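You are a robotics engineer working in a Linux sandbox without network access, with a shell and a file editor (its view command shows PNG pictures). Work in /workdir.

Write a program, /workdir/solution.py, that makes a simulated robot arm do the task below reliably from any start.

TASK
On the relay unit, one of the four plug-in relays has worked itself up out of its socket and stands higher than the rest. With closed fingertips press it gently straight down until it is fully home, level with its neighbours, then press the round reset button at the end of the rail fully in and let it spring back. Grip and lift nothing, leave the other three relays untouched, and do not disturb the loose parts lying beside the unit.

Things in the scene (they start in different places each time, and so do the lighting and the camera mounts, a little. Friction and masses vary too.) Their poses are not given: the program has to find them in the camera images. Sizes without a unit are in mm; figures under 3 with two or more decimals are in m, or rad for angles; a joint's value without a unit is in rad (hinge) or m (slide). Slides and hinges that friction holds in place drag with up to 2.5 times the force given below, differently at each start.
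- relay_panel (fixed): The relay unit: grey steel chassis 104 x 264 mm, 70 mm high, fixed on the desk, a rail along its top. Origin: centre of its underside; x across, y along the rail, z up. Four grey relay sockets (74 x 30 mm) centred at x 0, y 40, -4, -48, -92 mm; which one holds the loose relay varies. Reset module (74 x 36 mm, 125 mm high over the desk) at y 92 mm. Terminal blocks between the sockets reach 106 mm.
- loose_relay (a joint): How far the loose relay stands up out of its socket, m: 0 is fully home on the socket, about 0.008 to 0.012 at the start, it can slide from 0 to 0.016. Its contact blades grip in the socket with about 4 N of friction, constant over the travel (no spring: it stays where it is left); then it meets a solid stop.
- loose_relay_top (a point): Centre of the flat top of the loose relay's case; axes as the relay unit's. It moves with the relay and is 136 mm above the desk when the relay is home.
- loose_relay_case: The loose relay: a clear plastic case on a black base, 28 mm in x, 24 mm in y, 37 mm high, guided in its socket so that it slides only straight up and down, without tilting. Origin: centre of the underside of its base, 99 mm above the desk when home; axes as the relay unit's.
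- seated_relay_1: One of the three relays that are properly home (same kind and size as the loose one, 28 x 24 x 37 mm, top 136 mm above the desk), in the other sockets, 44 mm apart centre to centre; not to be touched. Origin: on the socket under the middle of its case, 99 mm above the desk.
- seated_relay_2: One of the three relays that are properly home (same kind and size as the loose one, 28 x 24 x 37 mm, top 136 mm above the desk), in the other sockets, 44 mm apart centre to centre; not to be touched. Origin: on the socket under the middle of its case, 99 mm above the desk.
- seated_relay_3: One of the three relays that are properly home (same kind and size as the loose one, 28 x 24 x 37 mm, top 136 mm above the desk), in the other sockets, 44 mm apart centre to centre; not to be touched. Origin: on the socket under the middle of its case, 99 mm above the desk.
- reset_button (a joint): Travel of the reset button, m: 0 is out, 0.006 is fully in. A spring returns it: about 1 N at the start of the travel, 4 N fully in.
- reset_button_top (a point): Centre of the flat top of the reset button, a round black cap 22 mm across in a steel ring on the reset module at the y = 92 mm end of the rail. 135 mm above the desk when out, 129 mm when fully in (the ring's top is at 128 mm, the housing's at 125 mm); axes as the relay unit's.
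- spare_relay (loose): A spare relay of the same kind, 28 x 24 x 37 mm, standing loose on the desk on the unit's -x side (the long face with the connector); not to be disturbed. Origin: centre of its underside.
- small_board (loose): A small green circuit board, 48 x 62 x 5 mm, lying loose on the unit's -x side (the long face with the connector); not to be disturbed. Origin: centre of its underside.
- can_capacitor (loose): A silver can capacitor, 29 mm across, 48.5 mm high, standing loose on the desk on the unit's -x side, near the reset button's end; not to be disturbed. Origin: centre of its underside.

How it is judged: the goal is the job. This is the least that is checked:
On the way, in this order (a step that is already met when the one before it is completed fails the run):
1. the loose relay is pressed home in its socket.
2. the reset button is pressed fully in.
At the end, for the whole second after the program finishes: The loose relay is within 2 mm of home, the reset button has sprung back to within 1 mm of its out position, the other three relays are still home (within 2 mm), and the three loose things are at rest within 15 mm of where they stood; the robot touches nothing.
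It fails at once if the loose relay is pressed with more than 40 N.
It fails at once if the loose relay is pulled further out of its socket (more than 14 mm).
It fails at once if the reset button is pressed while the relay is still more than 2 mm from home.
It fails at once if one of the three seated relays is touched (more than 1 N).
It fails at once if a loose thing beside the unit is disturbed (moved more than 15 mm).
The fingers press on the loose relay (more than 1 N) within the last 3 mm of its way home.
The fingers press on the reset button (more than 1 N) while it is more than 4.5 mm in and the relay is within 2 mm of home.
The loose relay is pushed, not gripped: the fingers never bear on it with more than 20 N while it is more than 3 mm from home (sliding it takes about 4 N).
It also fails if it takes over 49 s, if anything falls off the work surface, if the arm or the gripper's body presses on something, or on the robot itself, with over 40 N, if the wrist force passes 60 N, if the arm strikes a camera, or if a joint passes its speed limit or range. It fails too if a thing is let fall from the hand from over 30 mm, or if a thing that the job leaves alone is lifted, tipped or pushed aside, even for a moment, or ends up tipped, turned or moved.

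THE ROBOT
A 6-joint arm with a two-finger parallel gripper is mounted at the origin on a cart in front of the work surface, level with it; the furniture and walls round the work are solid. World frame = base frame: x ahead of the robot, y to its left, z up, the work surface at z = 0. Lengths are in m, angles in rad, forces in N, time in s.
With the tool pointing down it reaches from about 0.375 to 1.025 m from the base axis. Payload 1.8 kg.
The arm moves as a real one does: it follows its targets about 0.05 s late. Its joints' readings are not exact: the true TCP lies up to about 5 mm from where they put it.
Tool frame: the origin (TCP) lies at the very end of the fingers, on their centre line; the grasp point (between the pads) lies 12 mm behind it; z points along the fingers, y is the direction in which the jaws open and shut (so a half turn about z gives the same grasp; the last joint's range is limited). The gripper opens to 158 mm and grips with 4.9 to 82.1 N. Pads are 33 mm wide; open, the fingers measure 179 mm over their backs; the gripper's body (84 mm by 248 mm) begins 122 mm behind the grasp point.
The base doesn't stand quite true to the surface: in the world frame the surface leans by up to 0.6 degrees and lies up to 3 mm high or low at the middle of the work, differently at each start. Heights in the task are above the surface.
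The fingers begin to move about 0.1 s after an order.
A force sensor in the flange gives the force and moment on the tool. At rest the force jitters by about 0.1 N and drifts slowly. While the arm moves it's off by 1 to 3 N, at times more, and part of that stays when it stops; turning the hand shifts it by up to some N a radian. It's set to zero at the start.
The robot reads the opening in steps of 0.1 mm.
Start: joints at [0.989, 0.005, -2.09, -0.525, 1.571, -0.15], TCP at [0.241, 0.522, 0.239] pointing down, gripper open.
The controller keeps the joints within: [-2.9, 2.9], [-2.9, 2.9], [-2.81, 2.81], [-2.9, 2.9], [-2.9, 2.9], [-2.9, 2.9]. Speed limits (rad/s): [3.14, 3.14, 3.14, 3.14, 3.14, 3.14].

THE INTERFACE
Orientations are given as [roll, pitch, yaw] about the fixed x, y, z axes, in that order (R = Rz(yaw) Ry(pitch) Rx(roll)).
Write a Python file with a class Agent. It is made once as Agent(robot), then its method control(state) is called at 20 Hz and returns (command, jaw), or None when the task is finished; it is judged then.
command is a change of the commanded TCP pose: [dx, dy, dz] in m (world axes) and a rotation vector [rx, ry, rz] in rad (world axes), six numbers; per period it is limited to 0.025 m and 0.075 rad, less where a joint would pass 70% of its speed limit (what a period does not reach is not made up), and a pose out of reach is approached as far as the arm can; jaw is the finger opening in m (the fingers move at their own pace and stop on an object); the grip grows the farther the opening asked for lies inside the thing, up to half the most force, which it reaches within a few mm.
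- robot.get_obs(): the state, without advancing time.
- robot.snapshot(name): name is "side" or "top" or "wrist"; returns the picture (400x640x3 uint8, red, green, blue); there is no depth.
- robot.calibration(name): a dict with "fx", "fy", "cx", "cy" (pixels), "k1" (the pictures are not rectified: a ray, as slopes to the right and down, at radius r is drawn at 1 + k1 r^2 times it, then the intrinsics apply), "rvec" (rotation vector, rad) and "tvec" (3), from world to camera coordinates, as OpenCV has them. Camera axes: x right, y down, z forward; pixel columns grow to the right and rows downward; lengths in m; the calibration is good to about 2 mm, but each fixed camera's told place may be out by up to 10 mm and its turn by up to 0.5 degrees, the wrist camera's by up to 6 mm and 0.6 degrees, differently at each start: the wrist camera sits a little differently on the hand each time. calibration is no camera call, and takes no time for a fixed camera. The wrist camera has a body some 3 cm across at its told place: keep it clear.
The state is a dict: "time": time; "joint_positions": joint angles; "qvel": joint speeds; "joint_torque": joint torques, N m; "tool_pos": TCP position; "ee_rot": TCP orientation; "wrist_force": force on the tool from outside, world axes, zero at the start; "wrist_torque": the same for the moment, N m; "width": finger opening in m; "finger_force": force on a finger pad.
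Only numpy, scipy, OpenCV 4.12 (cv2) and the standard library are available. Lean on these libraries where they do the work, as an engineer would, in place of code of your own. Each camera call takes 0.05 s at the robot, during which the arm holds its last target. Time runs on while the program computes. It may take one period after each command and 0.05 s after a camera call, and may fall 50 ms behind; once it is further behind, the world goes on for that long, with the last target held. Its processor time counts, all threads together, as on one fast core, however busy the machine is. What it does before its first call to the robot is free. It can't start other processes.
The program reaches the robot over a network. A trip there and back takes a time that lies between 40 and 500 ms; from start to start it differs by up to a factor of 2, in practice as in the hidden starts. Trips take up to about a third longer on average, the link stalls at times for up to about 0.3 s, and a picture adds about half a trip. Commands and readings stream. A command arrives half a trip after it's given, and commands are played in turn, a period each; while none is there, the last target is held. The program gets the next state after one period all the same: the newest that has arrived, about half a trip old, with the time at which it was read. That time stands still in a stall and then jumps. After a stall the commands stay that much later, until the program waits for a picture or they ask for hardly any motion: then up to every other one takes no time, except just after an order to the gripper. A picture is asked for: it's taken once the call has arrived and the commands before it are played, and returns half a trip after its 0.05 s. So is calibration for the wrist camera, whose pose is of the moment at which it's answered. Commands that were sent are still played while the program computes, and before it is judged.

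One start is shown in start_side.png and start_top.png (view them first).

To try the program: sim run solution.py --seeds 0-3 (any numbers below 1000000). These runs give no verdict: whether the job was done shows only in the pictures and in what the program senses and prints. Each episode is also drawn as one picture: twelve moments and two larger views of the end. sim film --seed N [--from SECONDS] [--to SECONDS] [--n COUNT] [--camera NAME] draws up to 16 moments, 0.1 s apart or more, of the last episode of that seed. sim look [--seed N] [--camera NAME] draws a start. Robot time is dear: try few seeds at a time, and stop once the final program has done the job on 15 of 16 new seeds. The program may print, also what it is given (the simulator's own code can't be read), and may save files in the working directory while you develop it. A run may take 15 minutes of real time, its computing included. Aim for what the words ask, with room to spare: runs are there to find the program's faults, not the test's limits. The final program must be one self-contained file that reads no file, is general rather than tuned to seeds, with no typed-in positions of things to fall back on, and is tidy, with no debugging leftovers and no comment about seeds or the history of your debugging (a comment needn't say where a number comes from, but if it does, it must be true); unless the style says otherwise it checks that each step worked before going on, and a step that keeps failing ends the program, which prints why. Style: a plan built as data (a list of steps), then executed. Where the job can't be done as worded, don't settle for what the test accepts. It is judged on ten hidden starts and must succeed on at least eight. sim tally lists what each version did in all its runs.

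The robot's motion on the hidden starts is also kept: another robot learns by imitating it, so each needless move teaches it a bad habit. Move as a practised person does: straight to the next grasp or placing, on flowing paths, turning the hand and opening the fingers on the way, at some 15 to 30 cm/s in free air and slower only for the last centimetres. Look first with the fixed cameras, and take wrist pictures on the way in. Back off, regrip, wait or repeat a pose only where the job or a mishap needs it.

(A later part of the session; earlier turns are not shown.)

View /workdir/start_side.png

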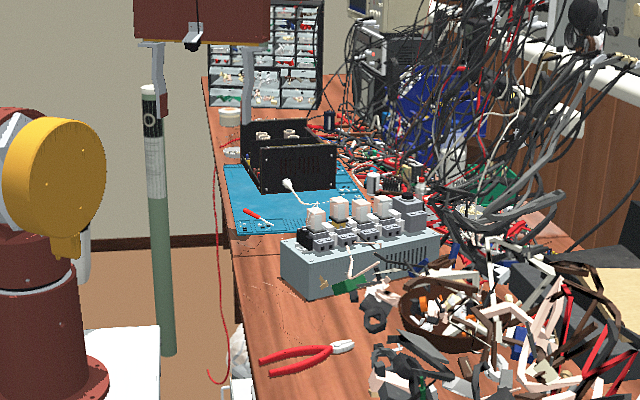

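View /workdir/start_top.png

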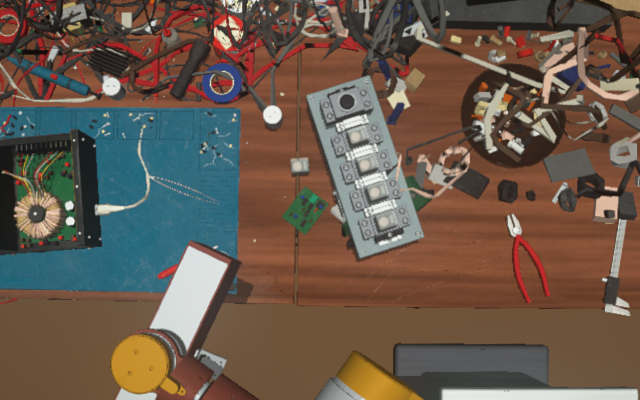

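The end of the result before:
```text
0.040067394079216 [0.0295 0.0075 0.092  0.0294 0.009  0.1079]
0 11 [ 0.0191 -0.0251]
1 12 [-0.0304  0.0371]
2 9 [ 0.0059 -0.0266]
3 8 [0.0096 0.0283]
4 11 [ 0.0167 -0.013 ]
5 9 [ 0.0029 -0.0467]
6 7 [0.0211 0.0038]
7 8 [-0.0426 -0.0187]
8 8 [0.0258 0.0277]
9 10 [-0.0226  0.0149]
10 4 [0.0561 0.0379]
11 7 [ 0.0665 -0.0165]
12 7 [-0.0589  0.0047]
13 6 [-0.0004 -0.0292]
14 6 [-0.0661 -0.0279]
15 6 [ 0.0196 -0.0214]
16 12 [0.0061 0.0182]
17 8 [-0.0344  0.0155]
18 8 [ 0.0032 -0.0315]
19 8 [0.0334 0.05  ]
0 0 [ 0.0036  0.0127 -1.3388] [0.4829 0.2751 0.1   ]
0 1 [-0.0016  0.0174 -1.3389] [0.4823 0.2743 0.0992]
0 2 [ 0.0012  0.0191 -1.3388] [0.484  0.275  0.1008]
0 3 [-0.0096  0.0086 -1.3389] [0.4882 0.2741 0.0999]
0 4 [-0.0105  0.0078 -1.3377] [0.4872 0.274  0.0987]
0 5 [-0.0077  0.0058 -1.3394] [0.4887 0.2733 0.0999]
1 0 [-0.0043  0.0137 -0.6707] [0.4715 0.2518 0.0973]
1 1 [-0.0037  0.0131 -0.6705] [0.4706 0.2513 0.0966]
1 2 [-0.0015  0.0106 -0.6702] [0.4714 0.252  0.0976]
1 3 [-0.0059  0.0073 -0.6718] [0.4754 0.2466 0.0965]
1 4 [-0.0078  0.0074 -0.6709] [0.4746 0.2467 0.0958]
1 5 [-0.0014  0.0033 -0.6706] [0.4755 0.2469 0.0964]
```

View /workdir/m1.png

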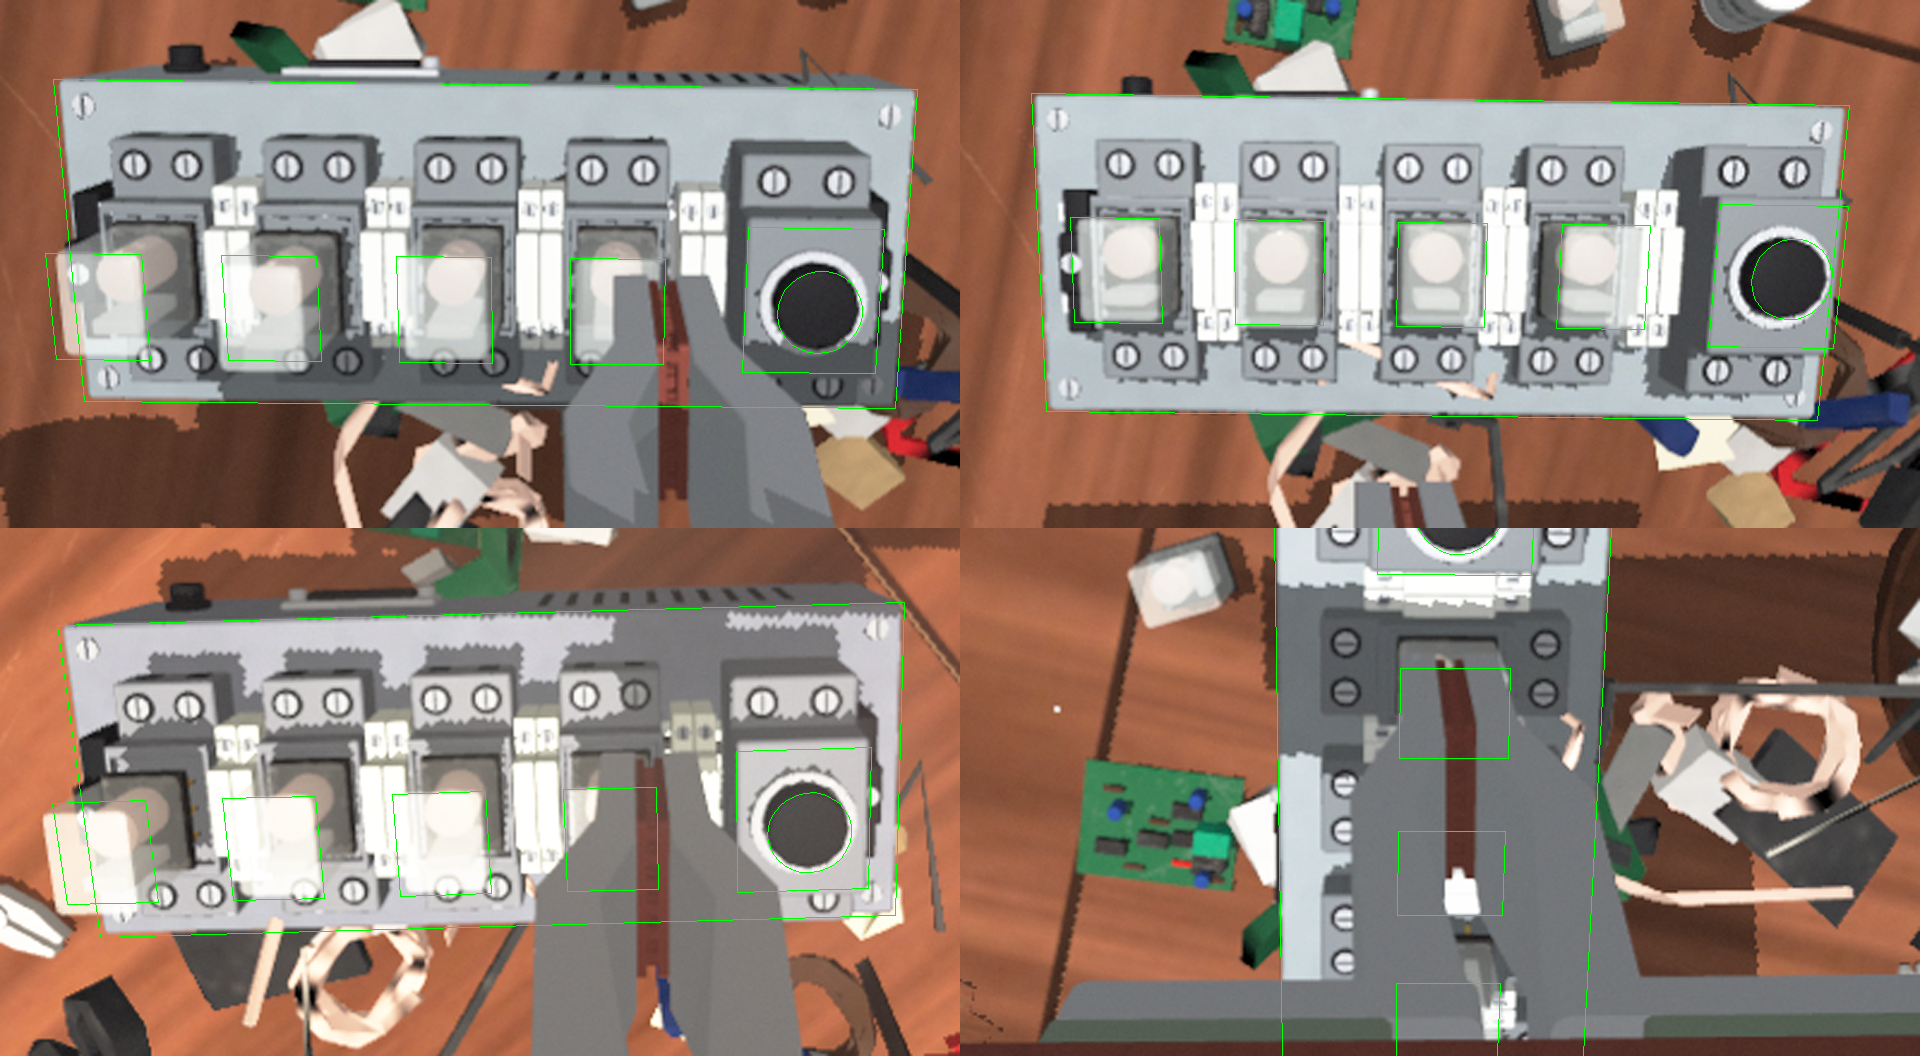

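```bash
cd /workdir; mkdir -p looks; for s in $(seq 0 39); do for c in top side; do f=$(sim look --seed $s --camera $c | awk '{print $2}'); mv $f looks/${c}_$s.png; done; done
cat > mkcal.py <<'E'
# approximate calibrations for the stills: register the static background with a calibrated picture
import pickle,glob,numpy as np,cv2
from scipy.spatial.transform import Rotation as Ro
ref=pickle.load(open(sorted(glob.glob('data/q_*'))[0],'rb'));sift=cv2.SIFT_create();out={}
for n in('top','side'):
    im,c=ref[n];K=np.array([[c['fx'],0,c['cx']],[0,c['fy'],c['cy']],[0,0,1]]);dist=np.array([c['k1'],0,0,0])
    m=np.zeros((400,640),'u1');m[(slice(0,300),slice(100,640)) if n=='top' else (slice(130,400),slice(220,560))]=255
    k0,d0=sift.detectAndCompute(im,m);R=cv2.Rodrigues(c['rvec'])[0];C=-R.T@c['tvec']
    for f in glob.glob(f'looks/{n}_*.png'):
        s=int(f.split('_')[1][:-4]);b=cv2.imread(f)[...,::-1].copy();k,d=sift.detectAndCompute(b,None)
        g=[a for a,z in cv2.BFMatcher().knnMatch(d0,d,2) if a.distance<.75*z.distance]
        p0=np.array([k0[a.queryIdx].pt for a in g]);p1=np.array([k[a.trainIdx].pt for a in g])
        _,inl=cv2.estimateAffinePartial2D(p0,p1,ransacReprojThreshold=5);inl=inl.ravel()>0
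        ray=lambda p:(lambda q:q/np.linalg.norm(q,axis=1)[:,None])(np.c_[cv2.undistortPoints(p[inl][:,None],K,dist)[:,0],np.ones(inl.sum())])
        R2=Ro.align_vectors(ray(p1),ray(p0))[0].as_matrix()@R
        out.setdefault(s,{})[n]=(b,dict(c,rvec=cv2.Rodrigues(R2)[0].ravel(),tvec=-R2@C))
pickle.dump(out,open('data/looks.pkl','wb'))
E
python3 mkcal.py
cat > vision.py <<'E'
import cv2
import numpy as np
from scipy.optimize import least_squares
from scipy.spatial.transform import Rotation

MM = 1e-3
UP = np.array([0.0, 0.0, 1.0])

# ---------------------------------------------------------------- the relay unit, in its own frame
SOCKET_Y = np.array([40, -4, -48, -92]) * MM
RELAY_TOP_Z = 136 * MM
RELAY_BASE_Z = 99 * MM
USUAL_LIFT = 10 * MM
BUTTON_TOP = np.array([0, 92, 135]) * MM
BUTTON_RADIUS = 11 * MM
BUTTON_TRAVEL = 6 * MM
# Terminal screws of the sockets and of the reset module, measured in wrist pictures.
SCREWS = MM * np.array(
    [[a * 29.5, y / MM + b * 7.5, 94.5] for y in SOCKET_Y for a in (-1, 1) for b in (-1, 1)]
    + [[a * 29.5, 92 + b * 9, 110.5] for a in (-1, 1) for b in (-1, 1)])
SCREW_RING_RADIUS = 3.9 * MM
BLACK, GREY, STEEL, PALE, WHITE = 0.12, 0.55, 0.7, 0.9, 1.0


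def unit_prisms(lifts=(0, 0, 0, 0)):
    """The unit as upright prisms (outline, bottom, top, brightness), each after what it stands on."""
    def box(half_x, y, half_y, z0, z1, shade):
        outline = np.array([[-1, -1], [1, -1], [1, 1], [-1, 1]]) * [half_x, half_y] + [0, y]
        return outline * MM, z0 * MM, z1 * MM, shade

    def disc(radius, z0, z1, shade):
        angle = np.linspace(0, 2 * np.pi, 12, endpoint=False)
        outline = np.c_[np.cos(angle), np.sin(angle)] * radius * MM + BUTTON_TOP[:2]
        return outline, z0 * MM, z1 * MM, shade

    prisms = [box(52, 0, 132, 0, 70, STEEL), box(22, 114.5, 4.5, 72, 98, BLACK),
              box(37, 92, 18, 72, 110, GREY), box(21, 92, 18, 110, 125, GREY),
              disc(14, 125, 128, PALE), disc(11, 128, 135, BLACK)]
    for y, lift in zip(SOCKET_Y / MM, np.array(lifts) / MM):
        prisms += [box(25, y + 22, 6, 74, 96, WHITE), box(15, y + 22, 6, 96, 106, WHITE),
                   box(37, y, 15, 74, 94, GREY), box(20, y, 15, 94, 99, GREY),
                   box(14, y, 12, 99 + lift, 103 + lift, BLACK),
                   box(13, y, 11, 103 + lift, 136 + lift, PALE)]
    return prisms + [box(22, -112, 4.5, 72, 98, BLACK)]


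class Pose:
    """A rigid transform."""

    def __init__(self, rot, pos):
        self.rot, self.pos = rot, np.array(pos, float)

    def __call__(self, points):
        return points @ self.rot.as_matrix().T + self.pos

    def __mul__(self, other):
        return Pose(self.rot * other.rot, self(other.pos))

    def inv(self):
        return Pose(self.rot.inv(), -self.rot.inv().apply(self.pos))


def upright(yaw, pos):
    return Pose(Rotation.from_euler("z", yaw), pos)


class Camera:
    """Intrinsics, and `view`: the transform from world to camera coordinates."""

    def __init__(self, calibration):
        c = calibration
        self.focal, self.centre = np.array([c["fx"], c["fy"]]), np.array([c["cx"], c["cy"]])
        self.k1 = c["k1"]
        self.view = Pose(Rotation.from_rotvec(np.ravel(c["rvec"])), np.ravel(c["tvec"]))

    def project(self, points):
        p = self.view(points)
        slope = p[..., :2] / p[..., 2:]
        return slope * (1 + self.k1 * (slope ** 2).sum(-1, keepdims=True)) * self.focal + self.centre

    def ray(self, pixel):
        """The direction through a pixel, in camera coordinates, with z = 1."""
        matrix = np.eye(3)
        matrix[[0, 1], [0, 1]], matrix[:2, 2] = self.focal, self.centre
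        slope = cv2.undistortPoints(np.array([[pixel]], float), matrix, np.array([self.k1, 0, 0, 0]))
        return np.append(slope.ravel(), 1.0)

    def point_at_height(self, pixel, z):
        back = self.view.inv()
        ray = back.rot.apply(self.ray(pixel))
        return back.pos + ray * (z - back.pos[2]) / ray[2]

    def sample(self, image, points):
        """The image's values at a 2-D array of world points."""
        return cv2.remap(image, self.project(points).astype(np.float32), None, cv2.INTER_LINEAR,
                         borderMode=cv2.BORDER_REPLICATE)


class StepFailed(Exception):
    pass


def correlation(samples, expected):
    samples = samples - samples.mean(-1, keepdims=True)
    expected = expected - expected.mean()
    return samples @ expected / (np.linalg.norm(samples, axis=-1) * np.linalg.norm(expected) + 1e-9)


def match(image, template):
    """Normalised correlation with an odd-sized template, indexed by the template's centre."""
    padded = np.pad(image, len(template) // 2, mode="edge")
    return cv2.matchTemplate(padded, template.astype(np.float32), cv2.TM_CCOEFF_NORMED)


def radii(half_size):
    steps = np.arange(-half_size, half_size + 1)
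    return np.hypot(*np.meshgrid(steps, steps))


# ---------------------------------------------------------------- top camera: where the unit is
def top_pattern():
    """Points on the unit as seen from above, with a margin of desk, and their brightness."""
    x, y = np.meshgrid(np.arange(-58, 59, 7.25) * MM, np.arange(-138, 139, 4) * MM)
    points = np.c_[x.ravel(), y.ravel(), np.full(x.size, 70 * MM)]
    shades = np.full(x.size, 0.3)
    for outline, _, top, shade in unit_prisms():
        contour = (outline / MM).astype(np.float32)
        inside = np.array([cv2.pointPolygonTest(contour, p[:2] / MM, False) >= 0 for p in points])
        points[inside, 2] = top
        shades[inside] = STEEL if top == RELAY_TOP_Z else shade
    return points - BUTTON_TOP, shades


TOP_POINTS, TOP_SHADES = top_pattern()


def find_unit(image, camera):
    """Find dark discs, swing the unit's pattern round each, and keep the best fit."""
    light = cv2.GaussianBlur(image.min(2).astype(np.float32), (0, 0), 0.8)
    radius = BUTTON_RADIUS * camera.focal[0] / (camera.view.inv().pos[2] - BUTTON_TOP[2])
    discs = match(np.sqrt(image.max(2).astype(np.float32)), np.clip(radii(int(radius + 4)) - radius, -0.5, 0.5))
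    rows, cols = np.nonzero((discs == cv2.dilate(discs, np.ones((9, 9)))) & (discs > 0.4))

    def best_turn(button, yaws):
        turned = TOP_POINTS @ Rotation.from_euler("z", yaws[:, None]).as_matrix().transpose(0, 2, 1)
        scores = correlation(camera.sample(light, turned + button), TOP_SHADES)
        return scores.max(), yaws[scores.argmax()], button

    fits = [best_turn(camera.point_at_height((cols[i], rows[i]), BUTTON_TOP[2]), np.radians(np.arange(0, 360, 4)))
            for i in np.argsort(-discs[rows, cols])[:5]]
    if not fits:
        raise StepFailed("no reset button in the top picture")
    _, yaw, button = max(fits, key=lambda fit: fit[0])
    score, yaw, _ = best_turn(button, yaw + np.radians(np.arange(-4, 4.1, 0.25)))
    DBG.update(top=score, second=sorted(f[0] for f in fits)[-2], disc=np.sort(discs[rows, cols])[::-1][:3], rank=int(np.argmax([f[0] for f in fits])))
    if score < 0.35:
        raise StepFailed(f"no relay unit in the top picture (best fit {score:.2f})")
    return upright(yaw, button) * upright(0, -BUTTON_TOP)


# ---------------------------------------------------------------- side camera: which relay stands up
def render(camera, unit, lifts, corner, size):
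    """A shaded drawing of the unit in a window of the picture; zero where the unit is not."""
    zoom = 3
    canvas = np.zeros((size[1] * zoom, size[0] * zoom), np.float32)
    eye = (camera.view * unit).inv().pos
    chassis, *parts = unit_prisms(lifts)
    parts.sort(key=lambda part: -round(abs(part[0][:, 1].mean() - eye[1]), 4))
    for outline, bottom, top, shade in [chassis] + parts:
        count = len(outline)
        corners = np.c_[np.tile(outline, (2, 1)), np.repeat([top, bottom], count)]
        pixels = np.round((camera.project(unit(corners)) - corner + 0.5) * zoom - 0.5).astype(np.int32)
        cv2.fillConvexPoly(canvas, cv2.convexHull(pixels), shade * 0.8)
        cv2.fillConvexPoly(canvas, pixels[:count], shade)
    return cv2.resize(canvas, tuple(size), interpolation=cv2.INTER_AREA)

DBG = {}
E
cat > t3.py <<'E'
from vision import *
import pickle,time
np.set_printoptions(precision=3,suppress=True,linewidth=200)
L=pickle.load(open('data/looks.pkl','rb'));vis=[]
for s in sorted(L):
    t=time.time();u=find_unit(L[s]['top'][0],Camera(L[s]['top'][1]));t=time.time()-t
    print(s,u.pos,np.degrees(u.rot.as_euler('xyz')[2]).round(1),round(DBG['top'],2),round(DBG['second'],2),DBG['disc'],DBG['rank'],round(t,3))
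    cam=Camera(L[s]['side'][1]);c=np.round(cam.project(u(np.array([0,0,.1])))-[85,45]).astype(int)
    a=L[s]['side'][0][c[1]:c[1]+90,c[0]:c[0]+170]
    if s in(0,1,7,3):
        r=render(cam,u,(0,0,.01,0),c,(170,90));vis.append(cv2.resize(np.hstack([a,np.dstack([r*230]*3).astype('u1')]),None,fx=5,fy=5,interpolation=cv2.INTER_CUBIC))
cv2.imwrite('m1.png',np.vstack(vis)[...,::-1])
E
python3 t3.py
```

View /workdir/m1.png

```text
0 [ 0.491  0.274 -0.   ] -77.0 0.83 0.32 [0.898 0.734 0.704] 0 0.129
1 [0.479 0.249 0.   ] -38.3 0.79 0.21 [0.896 0.758 0.671] 0 0.131
2 [0.469 0.278 0.   ] -74.0 0.68 0.22 [0.864 0.839 0.707] 0 0.15
3 [0.456 0.27  0.   ] -50.5 0.72 0.29 [0.861 0.746 0.676] 0 0.147
4 [0.511 0.305 0.   ] -74.3 0.83 0.24 [0.876 0.732 0.672] 0 0.148
5 [0.516 0.329 0.   ] -70.7 0.62 0.17 [0.836 0.752 0.658] 0 0.142
6 [0.486 0.283 0.   ] -60.5 0.73 0.28 [0.838 0.762 0.682] 0 0.138
7 [0.503 0.259 0.   ] -37.5 0.85 0.24 [0.847 0.68  0.665] 0 0.132
8 [0.508 0.246 0.   ] -44.8 0.74 0.21 [0.815 0.738 0.683] 0 0.133
9 [0.509 0.276 0.   ] -41.5 0.67 0.17 [0.815 0.75  0.661] 0 0.129
10 [0.512 0.266 0.   ] -70.7 0.66 0.2 [0.877 0.82  0.755] 0 0.129
11 [ 0.459  0.304 -0.   ] -77.0 0.69 0.16 [0.837 0.704 0.677] 0 0.152
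12 [0.461 0.315 0.   ] -63.0 0.67 0.16 [0.794 0.757 0.669] 0 0.148
13 [0.451 0.287 0.   ] -39.5 0.81 0.19 [0.826 0.741 0.731] 0 0.144
14 [0.505 0.287 0.   ] -38.5 0.78 0.17 [0.826 0.769 0.687] 0 0.143
15 [0.497 0.345 0.   ] -76.0 0.74 0.18 [0.897 0.737 0.694] 0 0.157
16 [ 0.489  0.294 -0.   ] -61.5 0.7 0.2 [0.839 0.751 0.673] 0 0.133
17 [0.504 0.26  0.   ] -61.0 0.8 0.2 [0.874 0.703 0.683] 0 0.136
18 [ 0.465  0.332 -0.   ] -77.0 0.7 0.18 [0.899 0.77  0.657] 0 0.136
19 [0.508 0.293 0.   ] -39.5 0.67 0.18 [0.771 0.767 0.668] 0 0.133
20 [0.468 0.297 0.   ] -53.5 0.62 0.21 [0.88 0.81 0.68] 1 0.138
21 [0.501 0.316 0.   ] -73.3 0.68 0.28 [0.865 0.758 0.658] 0 0.138
22 [0.474 0.265 0.   ] -47.5 0.71 0.17 [0.81  0.75  0.655] 0 0.131
23 [0.496 0.319 0.   ] -73.0 0.64 0.17 [0.871 0.706 0.656] 0 0.131
24 [ 0.471  0.292 -0.   ] -54.2 0.74 0.17 [0.878 0.701 0.67 ] 0 0.109
25 [0.461 0.239 0.   ] -60.7 0.47 0.19 [0.828 0.698 0.67 ] 0 0.113
26 [0.484 0.271 0.   ] -45.3 0.75 0.18 [0.814 0.754 0.67 ] 0 0.113
27 [0.496 0.278 0.   ] -62.5 0.65 0.23 [0.88  0.778 0.672] 0 0.116
28 [0.494 0.328 0.   ] -59.8 0.75 0.23 [0.871 0.716 0.67 ] 0 0.116
29 [0.453 0.304 0.   ] -65.7 0.73 0.27 [0.833 0.764 0.764] 0 0.124
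30 [0.468 0.293 0.   ] -50.5 0.65 0.2 [0.858 0.792 0.746] 0 0.139
31 [0.511 0.248 0.   ] -56.0 0.63 0.25 [0.79  0.72  0.692] 0 0.144
32 [0.461 0.311 0.   ] -62.7 0.77 0.17 [0.876 0.716 0.658] 0 0.129
33 [0.479 0.313 0.   ] -65.7 0.75 0.17 [0.886 0.781 0.676] 0 0.127
34 [0.477 0.275 0.   ] -68.5 0.78 0.25 [0.874 0.745 0.683] 0 0.129
35 [ 0.472  0.298 -0.   ] -34.0 0.8 0.27 [0.842 0.695 0.69 ] 0 0.13
36 [0.464 0.291 0.   ] -59.2 0.8 0.16 [0.865 0.753 0.682] 0 0.13
37 [0.485 0.241 0.   ] -59.0 0.73 0.16 [0.877 0.721 0.671] 0 0.127
38 [0.482 0.275 0.   ] -48.5 0.83 0.19 [0.884 0.71  0.71 ] 0 0.134
39 [0.483 0.308 0.   ] -63.5 0.71 0.16 [0.851 0.776 0.671] 0 0.13
```

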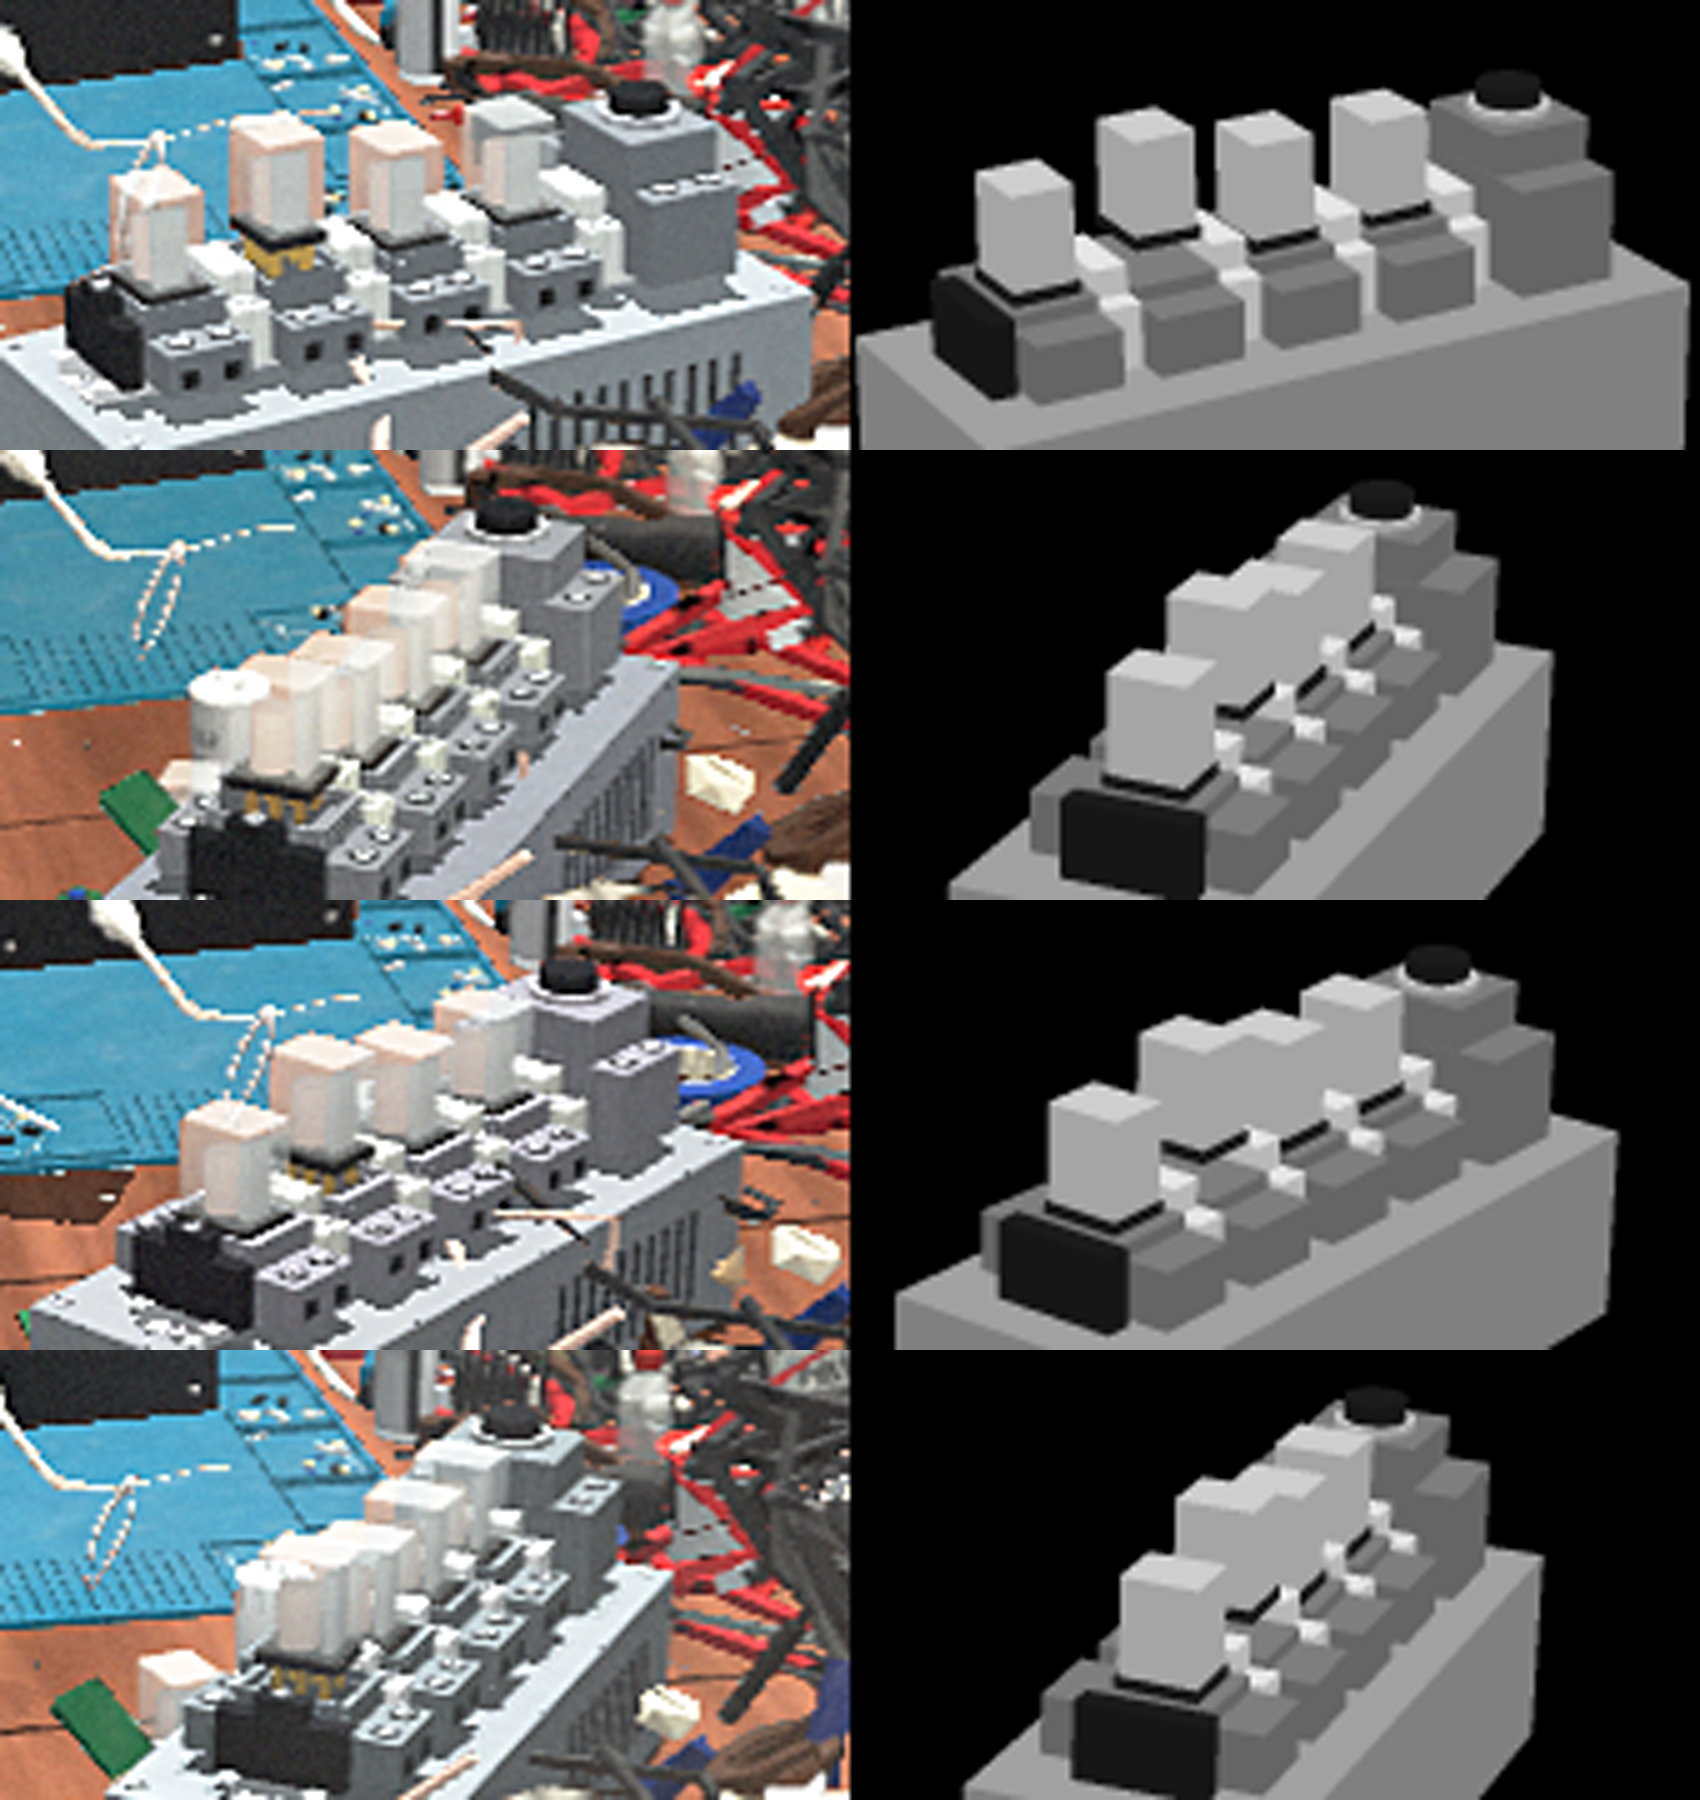

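```bash
cd /workdir; sed -i '/^DBG = {}/d' vision.py; cat >> vision.py <<'E'

def align_side(image, camera, unit):
    """Shift the camera's image centre until the drawn unit lies on the pictured one."""
    slack, size = 32, np.array([190, 110])
    corner = np.round(camera.project(unit(0.09 * UP)) - size / 2).astype(int)
    drawing = render(camera, unit, (0, 0, 0, 0), corner, size)
    light = cv2.getRectSubPix(image.min(2), tuple(size + 2 * slack), tuple(corner + (size - 1) / 2))
    scores = cv2.matchTemplate(light.astype(np.float32), drawing, cv2.TM_CCOEFF_NORMED,
                               mask=(drawing > 0).astype(np.float32))
    _, score, _, shift = cv2.minMaxLoc(scores)
    DBG.update(side=score, shift=np.array(shift)-slack)
    if score < 0.35:
        raise StepFailed(f"no relay unit in the side picture (best fit {score:.2f})")
    camera.centre = camera.centre + shift - slack


def bare_blades(image, camera, unit):
    """How many brass-coloured pixels show just above each socket."""
    hue, saturation, value = cv2.split(cv2.cvtColor(image, cv2.COLOR_RGB2HSV))
    brass = (hue >= 16) & (hue <= 28) & (saturation > 95) & (value > 50)
    rows, cols = np.nonzero(brass)
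    gaps = np.c_[np.zeros(4), SOCKET_Y, np.full(4, RELAY_BASE_Z + USUAL_LIFT / 2)]
    offsets = np.c_[cols, rows][:, None] - camera.project(unit(gaps))
    scale = camera.focal[0] / camera.view(unit(gaps))[:, 2]
    distance = np.linalg.norm(offsets / [16 * MM, 10 * MM], axis=2) / scale
    return np.bincount(distance.argmin(1)[distance.min(1) < 1], minlength=4)


# ---------------------------------------------------------------- wrist camera: the last millimetres
PAD_CORNER = np.array([14.5, 0, -1]) * MM  # tool frame: the closed pads' lower corner on the camera's side


def true_wrist_camera(image, camera, tool):
    """Slide the camera sideways on the hand so that it sees the closed red pads where they are."""
    corner = camera.view(tool(PAD_CORNER))
    col, row = np.round(camera.project(tool(PAD_CORNER))).astype(int)
    window = image[row - 25:row + 60, col - 35:col + 36].astype(int)
    red = (window[..., 0] > 1.4 * window[..., 1] + 3) & (window[..., 1] < 1.3 * window[..., 2] + 3)
    count, labels, stats, _ = cv2.connectedComponentsWithStats(red.astype(np.uint8))
    strips = [i for i in range(1, count)
              if stats[i, cv2.CC_STAT_HEIGHT] > 30 and stats[i, cv2.CC_STAT_WIDTH] < 24 and stats[i, cv2.CC_STAT_TOP] > 0]
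    if not strips:
        raise StepFailed("the closed fingertips are not in the wrist picture")
    rows, cols = np.nonzero(labels == max(strips, key=lambda i: stats[i, cv2.CC_STAT_AREA]))
    pixel = np.array([cols[rows < rows.min() + 6].mean() + col - 35, rows.min() - 0.5 + row - 25])
    shift = camera.ray(pixel) * corner[2] - corner
    DBG.update(pad=pixel, padshift=shift)
    camera.view = Pose(camera.view.rot, camera.view.pos + shift)


def refine_unit(image, camera, unit):
    """Fit the unit's pose to the dark rings round its terminal screws."""
    expected = camera.project(unit(SCREWS))
    radius = SCREW_RING_RADIUS * camera.focal[0] / camera.view(unit(SCREWS))[:, 2].mean()
    light = np.log(cv2.cvtColor(image, cv2.COLOR_RGB2GRAY).astype(np.float32) + 10)
    rings = match(light, -np.exp(-(radii(int(radius + 3)) - radius) ** 2))
    slack, reach = 60, 6
    margin = slack + reach + 1
    rings = np.pad(rings, margin)
    spread = cv2.dilate(np.maximum(rings, 0) ** 2, np.ones((5, 5)))

    def around(field, pixel, half):
        return cv2.getRectSubPix(field, (2 * half + 1,) * 2, tuple(pixel + margin))

    votes = sum(around(spread, pixel, slack) for pixel in np.round(expected))
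    shift = np.array(cv2.minMaxLoc(votes)[3]) - slack
    found, pixels = [], []
    for screw, pixel in zip(SCREWS, np.round(expected) + shift):
        _, score, _, peak = cv2.minMaxLoc(around(rings, pixel, reach))
        if score > 0.5:
            pixel = pixel + peak - reach
            weights = np.maximum(around(rings, pixel, 1) - 0.3 * score, 0)
            found.append(screw)
            pixels.append(pixel + np.array([np.diff(weights.sum(axis)[::2])[0] for axis in (0, 1)]) / weights.sum())
    if len(found) < 7:
        raise StepFailed(f"only {len(found)} terminal screws in the wrist picture")
    found, pixels = np.array(found), np.array(pixels)

    def moved(change):
        return unit * Pose(Rotation.from_rotvec(change[:3]), change[3:])

    def errors(change):
        return (camera.project(moved(change)(found)) - pixels).ravel()

    tilt_weight = 20.0  # pixels per radian: the desk is nearly level
    fit = least_squares(lambda change: np.r_[errors(change), tilt_weight * change[:2]], np.zeros(6),
                        loss="soft_l1", f_scale=0.3, x_scale=0.01)
    good = np.linalg.norm(errors(fit.x).reshape(-1, 2), axis=1) < 1
    DBG.update(n=len(found), good=good.sum(), wshift=shift, fit=fit.x, mod=(found[good,1]>.07).sum())
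    if good.sum() < 7 or not (found[good, 1] > SOCKET_Y[0] + 0.03).any():
        raise StepFailed("the screws in the wrist picture do not fit the unit")
    return moved(fit.x)

DBG = {}
E
cat > t4.py <<'E'
from vision import *
import pickle,time,glob
np.set_printoptions(precision=4,suppress=True,linewidth=200)
L=pickle.load(open('data/looks.pkl','rb'));vis=[]
for s in sorted(L):
    u=find_unit(L[s]['top'][0],Camera(L[s]['top'][1]));t=time.process_time()
    cam=Camera(L[s]['side'][1]);im=L[s]['side'][0];align_side(im,cam,u);b=bare_blades(im,cam,u)
    print(s,np.degrees(u.rot.as_euler('xyz')[2]).round(),round(DBG['side'],2),DBG['shift'],b,round(time.process_time()-t,3))
    c=np.round(cam.project(u(np.array([0,-.01,.11])))-[65,35]).astype(int)
    v=cv2.resize(im[c[1]:c[1]+70,c[0]:c[0]+130],None,fx=3,fy=3,interpolation=cv2.INTER_CUBIC)
    p=(cam.project(u(np.array([0,SOCKET_Y[b.argmax()],.104])))-c+.5)*3;cv2.circle(v,p.astype(int),32,(0,255,0));cv2.putText(v,str(s),(3,20),0,.7,(255,255,0),2);vis.append(v)
cv2.imwrite('m1.png',np.vstack([np.hstack(vis[i:i+5]) for i in range(0,40,5)])[...,::-1])
vis=[]
for f in sorted(glob.glob('data/q_*')):
    d=pickle.load(open(f,'rb'));u0=find_unit(d['top'][0],Camera(d['top'][1]))
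    for im,c,o in d['w'][3:]:
        cam=Camera(c);tool=Pose(Rotation.from_euler('xyz',o['ee_rot']),o['tool_pos']);t=time.process_time()
        try:true_wrist_camera(im,cam,tool)
        except StepFailed as e:print(e)
        u=refine_unit(im,cam,u0);print(u.pos,u.rot.as_euler('xyz'),[DBG[k] for k in('pad','padshift','n','good','mod','wshift')],time.process_time()-t)
        X,Y=np.meshgrid(np.arange(-40,40,.25)*MM,np.arange(-115,65,.25)*MM,indexing='ij')
        v=cam.sample(im,u(np.dstack([X,Y,X*0+.103])));v[104,::6]=(0,255,0);vis.append(v)
cv2.imwrite('m2.png',np.hstack([np.vstack(vis[:3]),np.vstack(vis[3:])])[...,::-1])
E
python3 t4.py
```

View /workdir/m1.png

View /workdir/m2.png

```text
0 -77.0 0.59 [-4  1] [ 0  0 52  0] 0.029
1 -38.0 0.65 [-5  4] [ 0  0  0 32] 0.027
2 -74.0 0.52 [-6  5] [ 0 65  0  0] 0.026
3 -50.0 0.57 [-4  2] [ 0  0 26  0] 0.028
4 -74.0 0.53 [-5  2] [ 0 47  0  0] 0.027
5 -71.0 0.51 [-6  2] [36  0  0  0] 0.028
6 -60.0 0.58 [-5  2] [ 0 27  0  0] 0.025
7 -38.0 0.6 [-3  2] [ 0  0  0 32] 0.027
8 -45.0 0.54 [-8  4] [14  0  0  0] 0.027
9 -42.0 0.58 [-6  3] [ 0  0  0 35] 0.027
10 -71.0 0.54 [-7  1] [ 0  0 47  0] 0.027
11 -77.0 0.57 [-5  1] [ 0  0 46  0] 0.026
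12 -63.0 0.53 [-6  4] [ 0  0 54  0] 0.029
13 -39.0 0.63 [-4  5] [ 0 19  0  0] 0.029
14 -38.0 0.6 [-7  2] [ 0  0 15  0] 0.028
15 -76.0 0.48 [-5  8] [44  0  0  0] 0.026
16 -61.0 0.53 [-6  2] [ 0  0  0 41] 0.028
17 -61.0 0.56 [-4  3] [ 0  0 51  0] 0.027
18 -77.0 0.52 [-5  1] [ 0 51  0  0] 0.026
19 -39.0 0.65 [-7  0] [ 0 10  0  0] 0.028
20 -53.0 0.56 [-4  4] [ 0  0 36  0] 0.029
21 -73.0 0.55 [-7  1] [ 0  0 45  0] 0.031
22 -48.0 0.61 [-4  2] [11  0  0  0] 0.026
23 -73.0 0.56 [-6  1] [ 0  0 53  0] 0.027
24 -54.0 0.53 [-3  1] [ 0 38  0  0] 0.026
25 -61.0 0.53 [-4  5] [38  0  0  0] 0.028
26 -45.0 0.59 [-5  4] [ 0  0  0 39] 0.028
27 -62.0 0.55 [-6  3] [ 0  0 29  0] 0.026
28 -60.0 0.59 [-6  1] [ 0  0  0 48] 0.028
29 -66.0 0.55 [-7  3] [38  0  0  0] 0.026
30 -50.0 0.61 [-5  2] [ 0 18  0  0] 0.026
31 -56.0 0.58 [-6  1] [33  0  0  0] 0.021
32 -63.0 0.53 [-3  1] [22  0  0  0] 0.02
33 -66.0 0.59 [-2  4] [45  0  0  0] 0.021
34 -69.0 0.46 [-7  8] [ 0 44  0  0] 0.023
35 -34.0 0.6 [-6  3] [ 0  0 10  0] 0.029
36 -59.0 0.58 [-6  4] [ 0 24  0  0] 0.027
37 -59.0 0.6 [-6  1] [ 0  0  0 46] 0.027
38 -49.0 0.56 [-3  2] [22  0  0  0] 0.028
39 -63.0 0.53 [-5  3] [29  0  0  0] 0.028
[0.4845 0.2773 0.0049] [-0.004   0.0052 -1.339 ] [array([333. , 217.5]), array([0.0025, 0.0036, 0.    ]), 15, np.int64(15), np.int64(3), array([-8, -5])] 0.022820422000000562
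[0.4841 0.2768 0.0033] [-0.0064  0.0045 -1.3379] [array([333.0435, 217.5   ]), array([0.0017, 0.0033, 0.    ]), 14, np.int64(14), np.int64(4), array([-7, -5])] 0.018789169000000605
[0.4849 0.2765 0.0044] [-0.0074  0.0039 -1.3394] [array([332.9583, 217.5   ]), array([0.0022, 0.0037, 0.    ]), 20, np.int64(20), np.int64(4), array([-5, -5])] 0.01879372000000057
[0.4743 0.2511 0.0014] [-0.0046  0.0054 -0.672 ] [array([322.3448, 216.5   ]), array([-0.0033,  0.0034,  0.    ]), 15, np.int64(15), np.int64(3), array([-2, 16])] 0.024034680999999836
[0.4726 0.2519 0.0004] [-0.0072  0.0059 -0.6714] [array([322.3784, 219.5   ]), array([-0.0035,  0.0044,  0.    ]), 14, np.int64(14), np.int64(4), array([-3, 13])] 0.02289743700000013
[0.4774 0.2495 0.0018] [-0.0026  0.0031 -0.6706] [array([321.6154, 210.5   ]), array([-0.0035, -0.0002,  0.    ]), 20, np.int64(20), np.int64(4), array([-4, 20])] 0.02126602899999952
```

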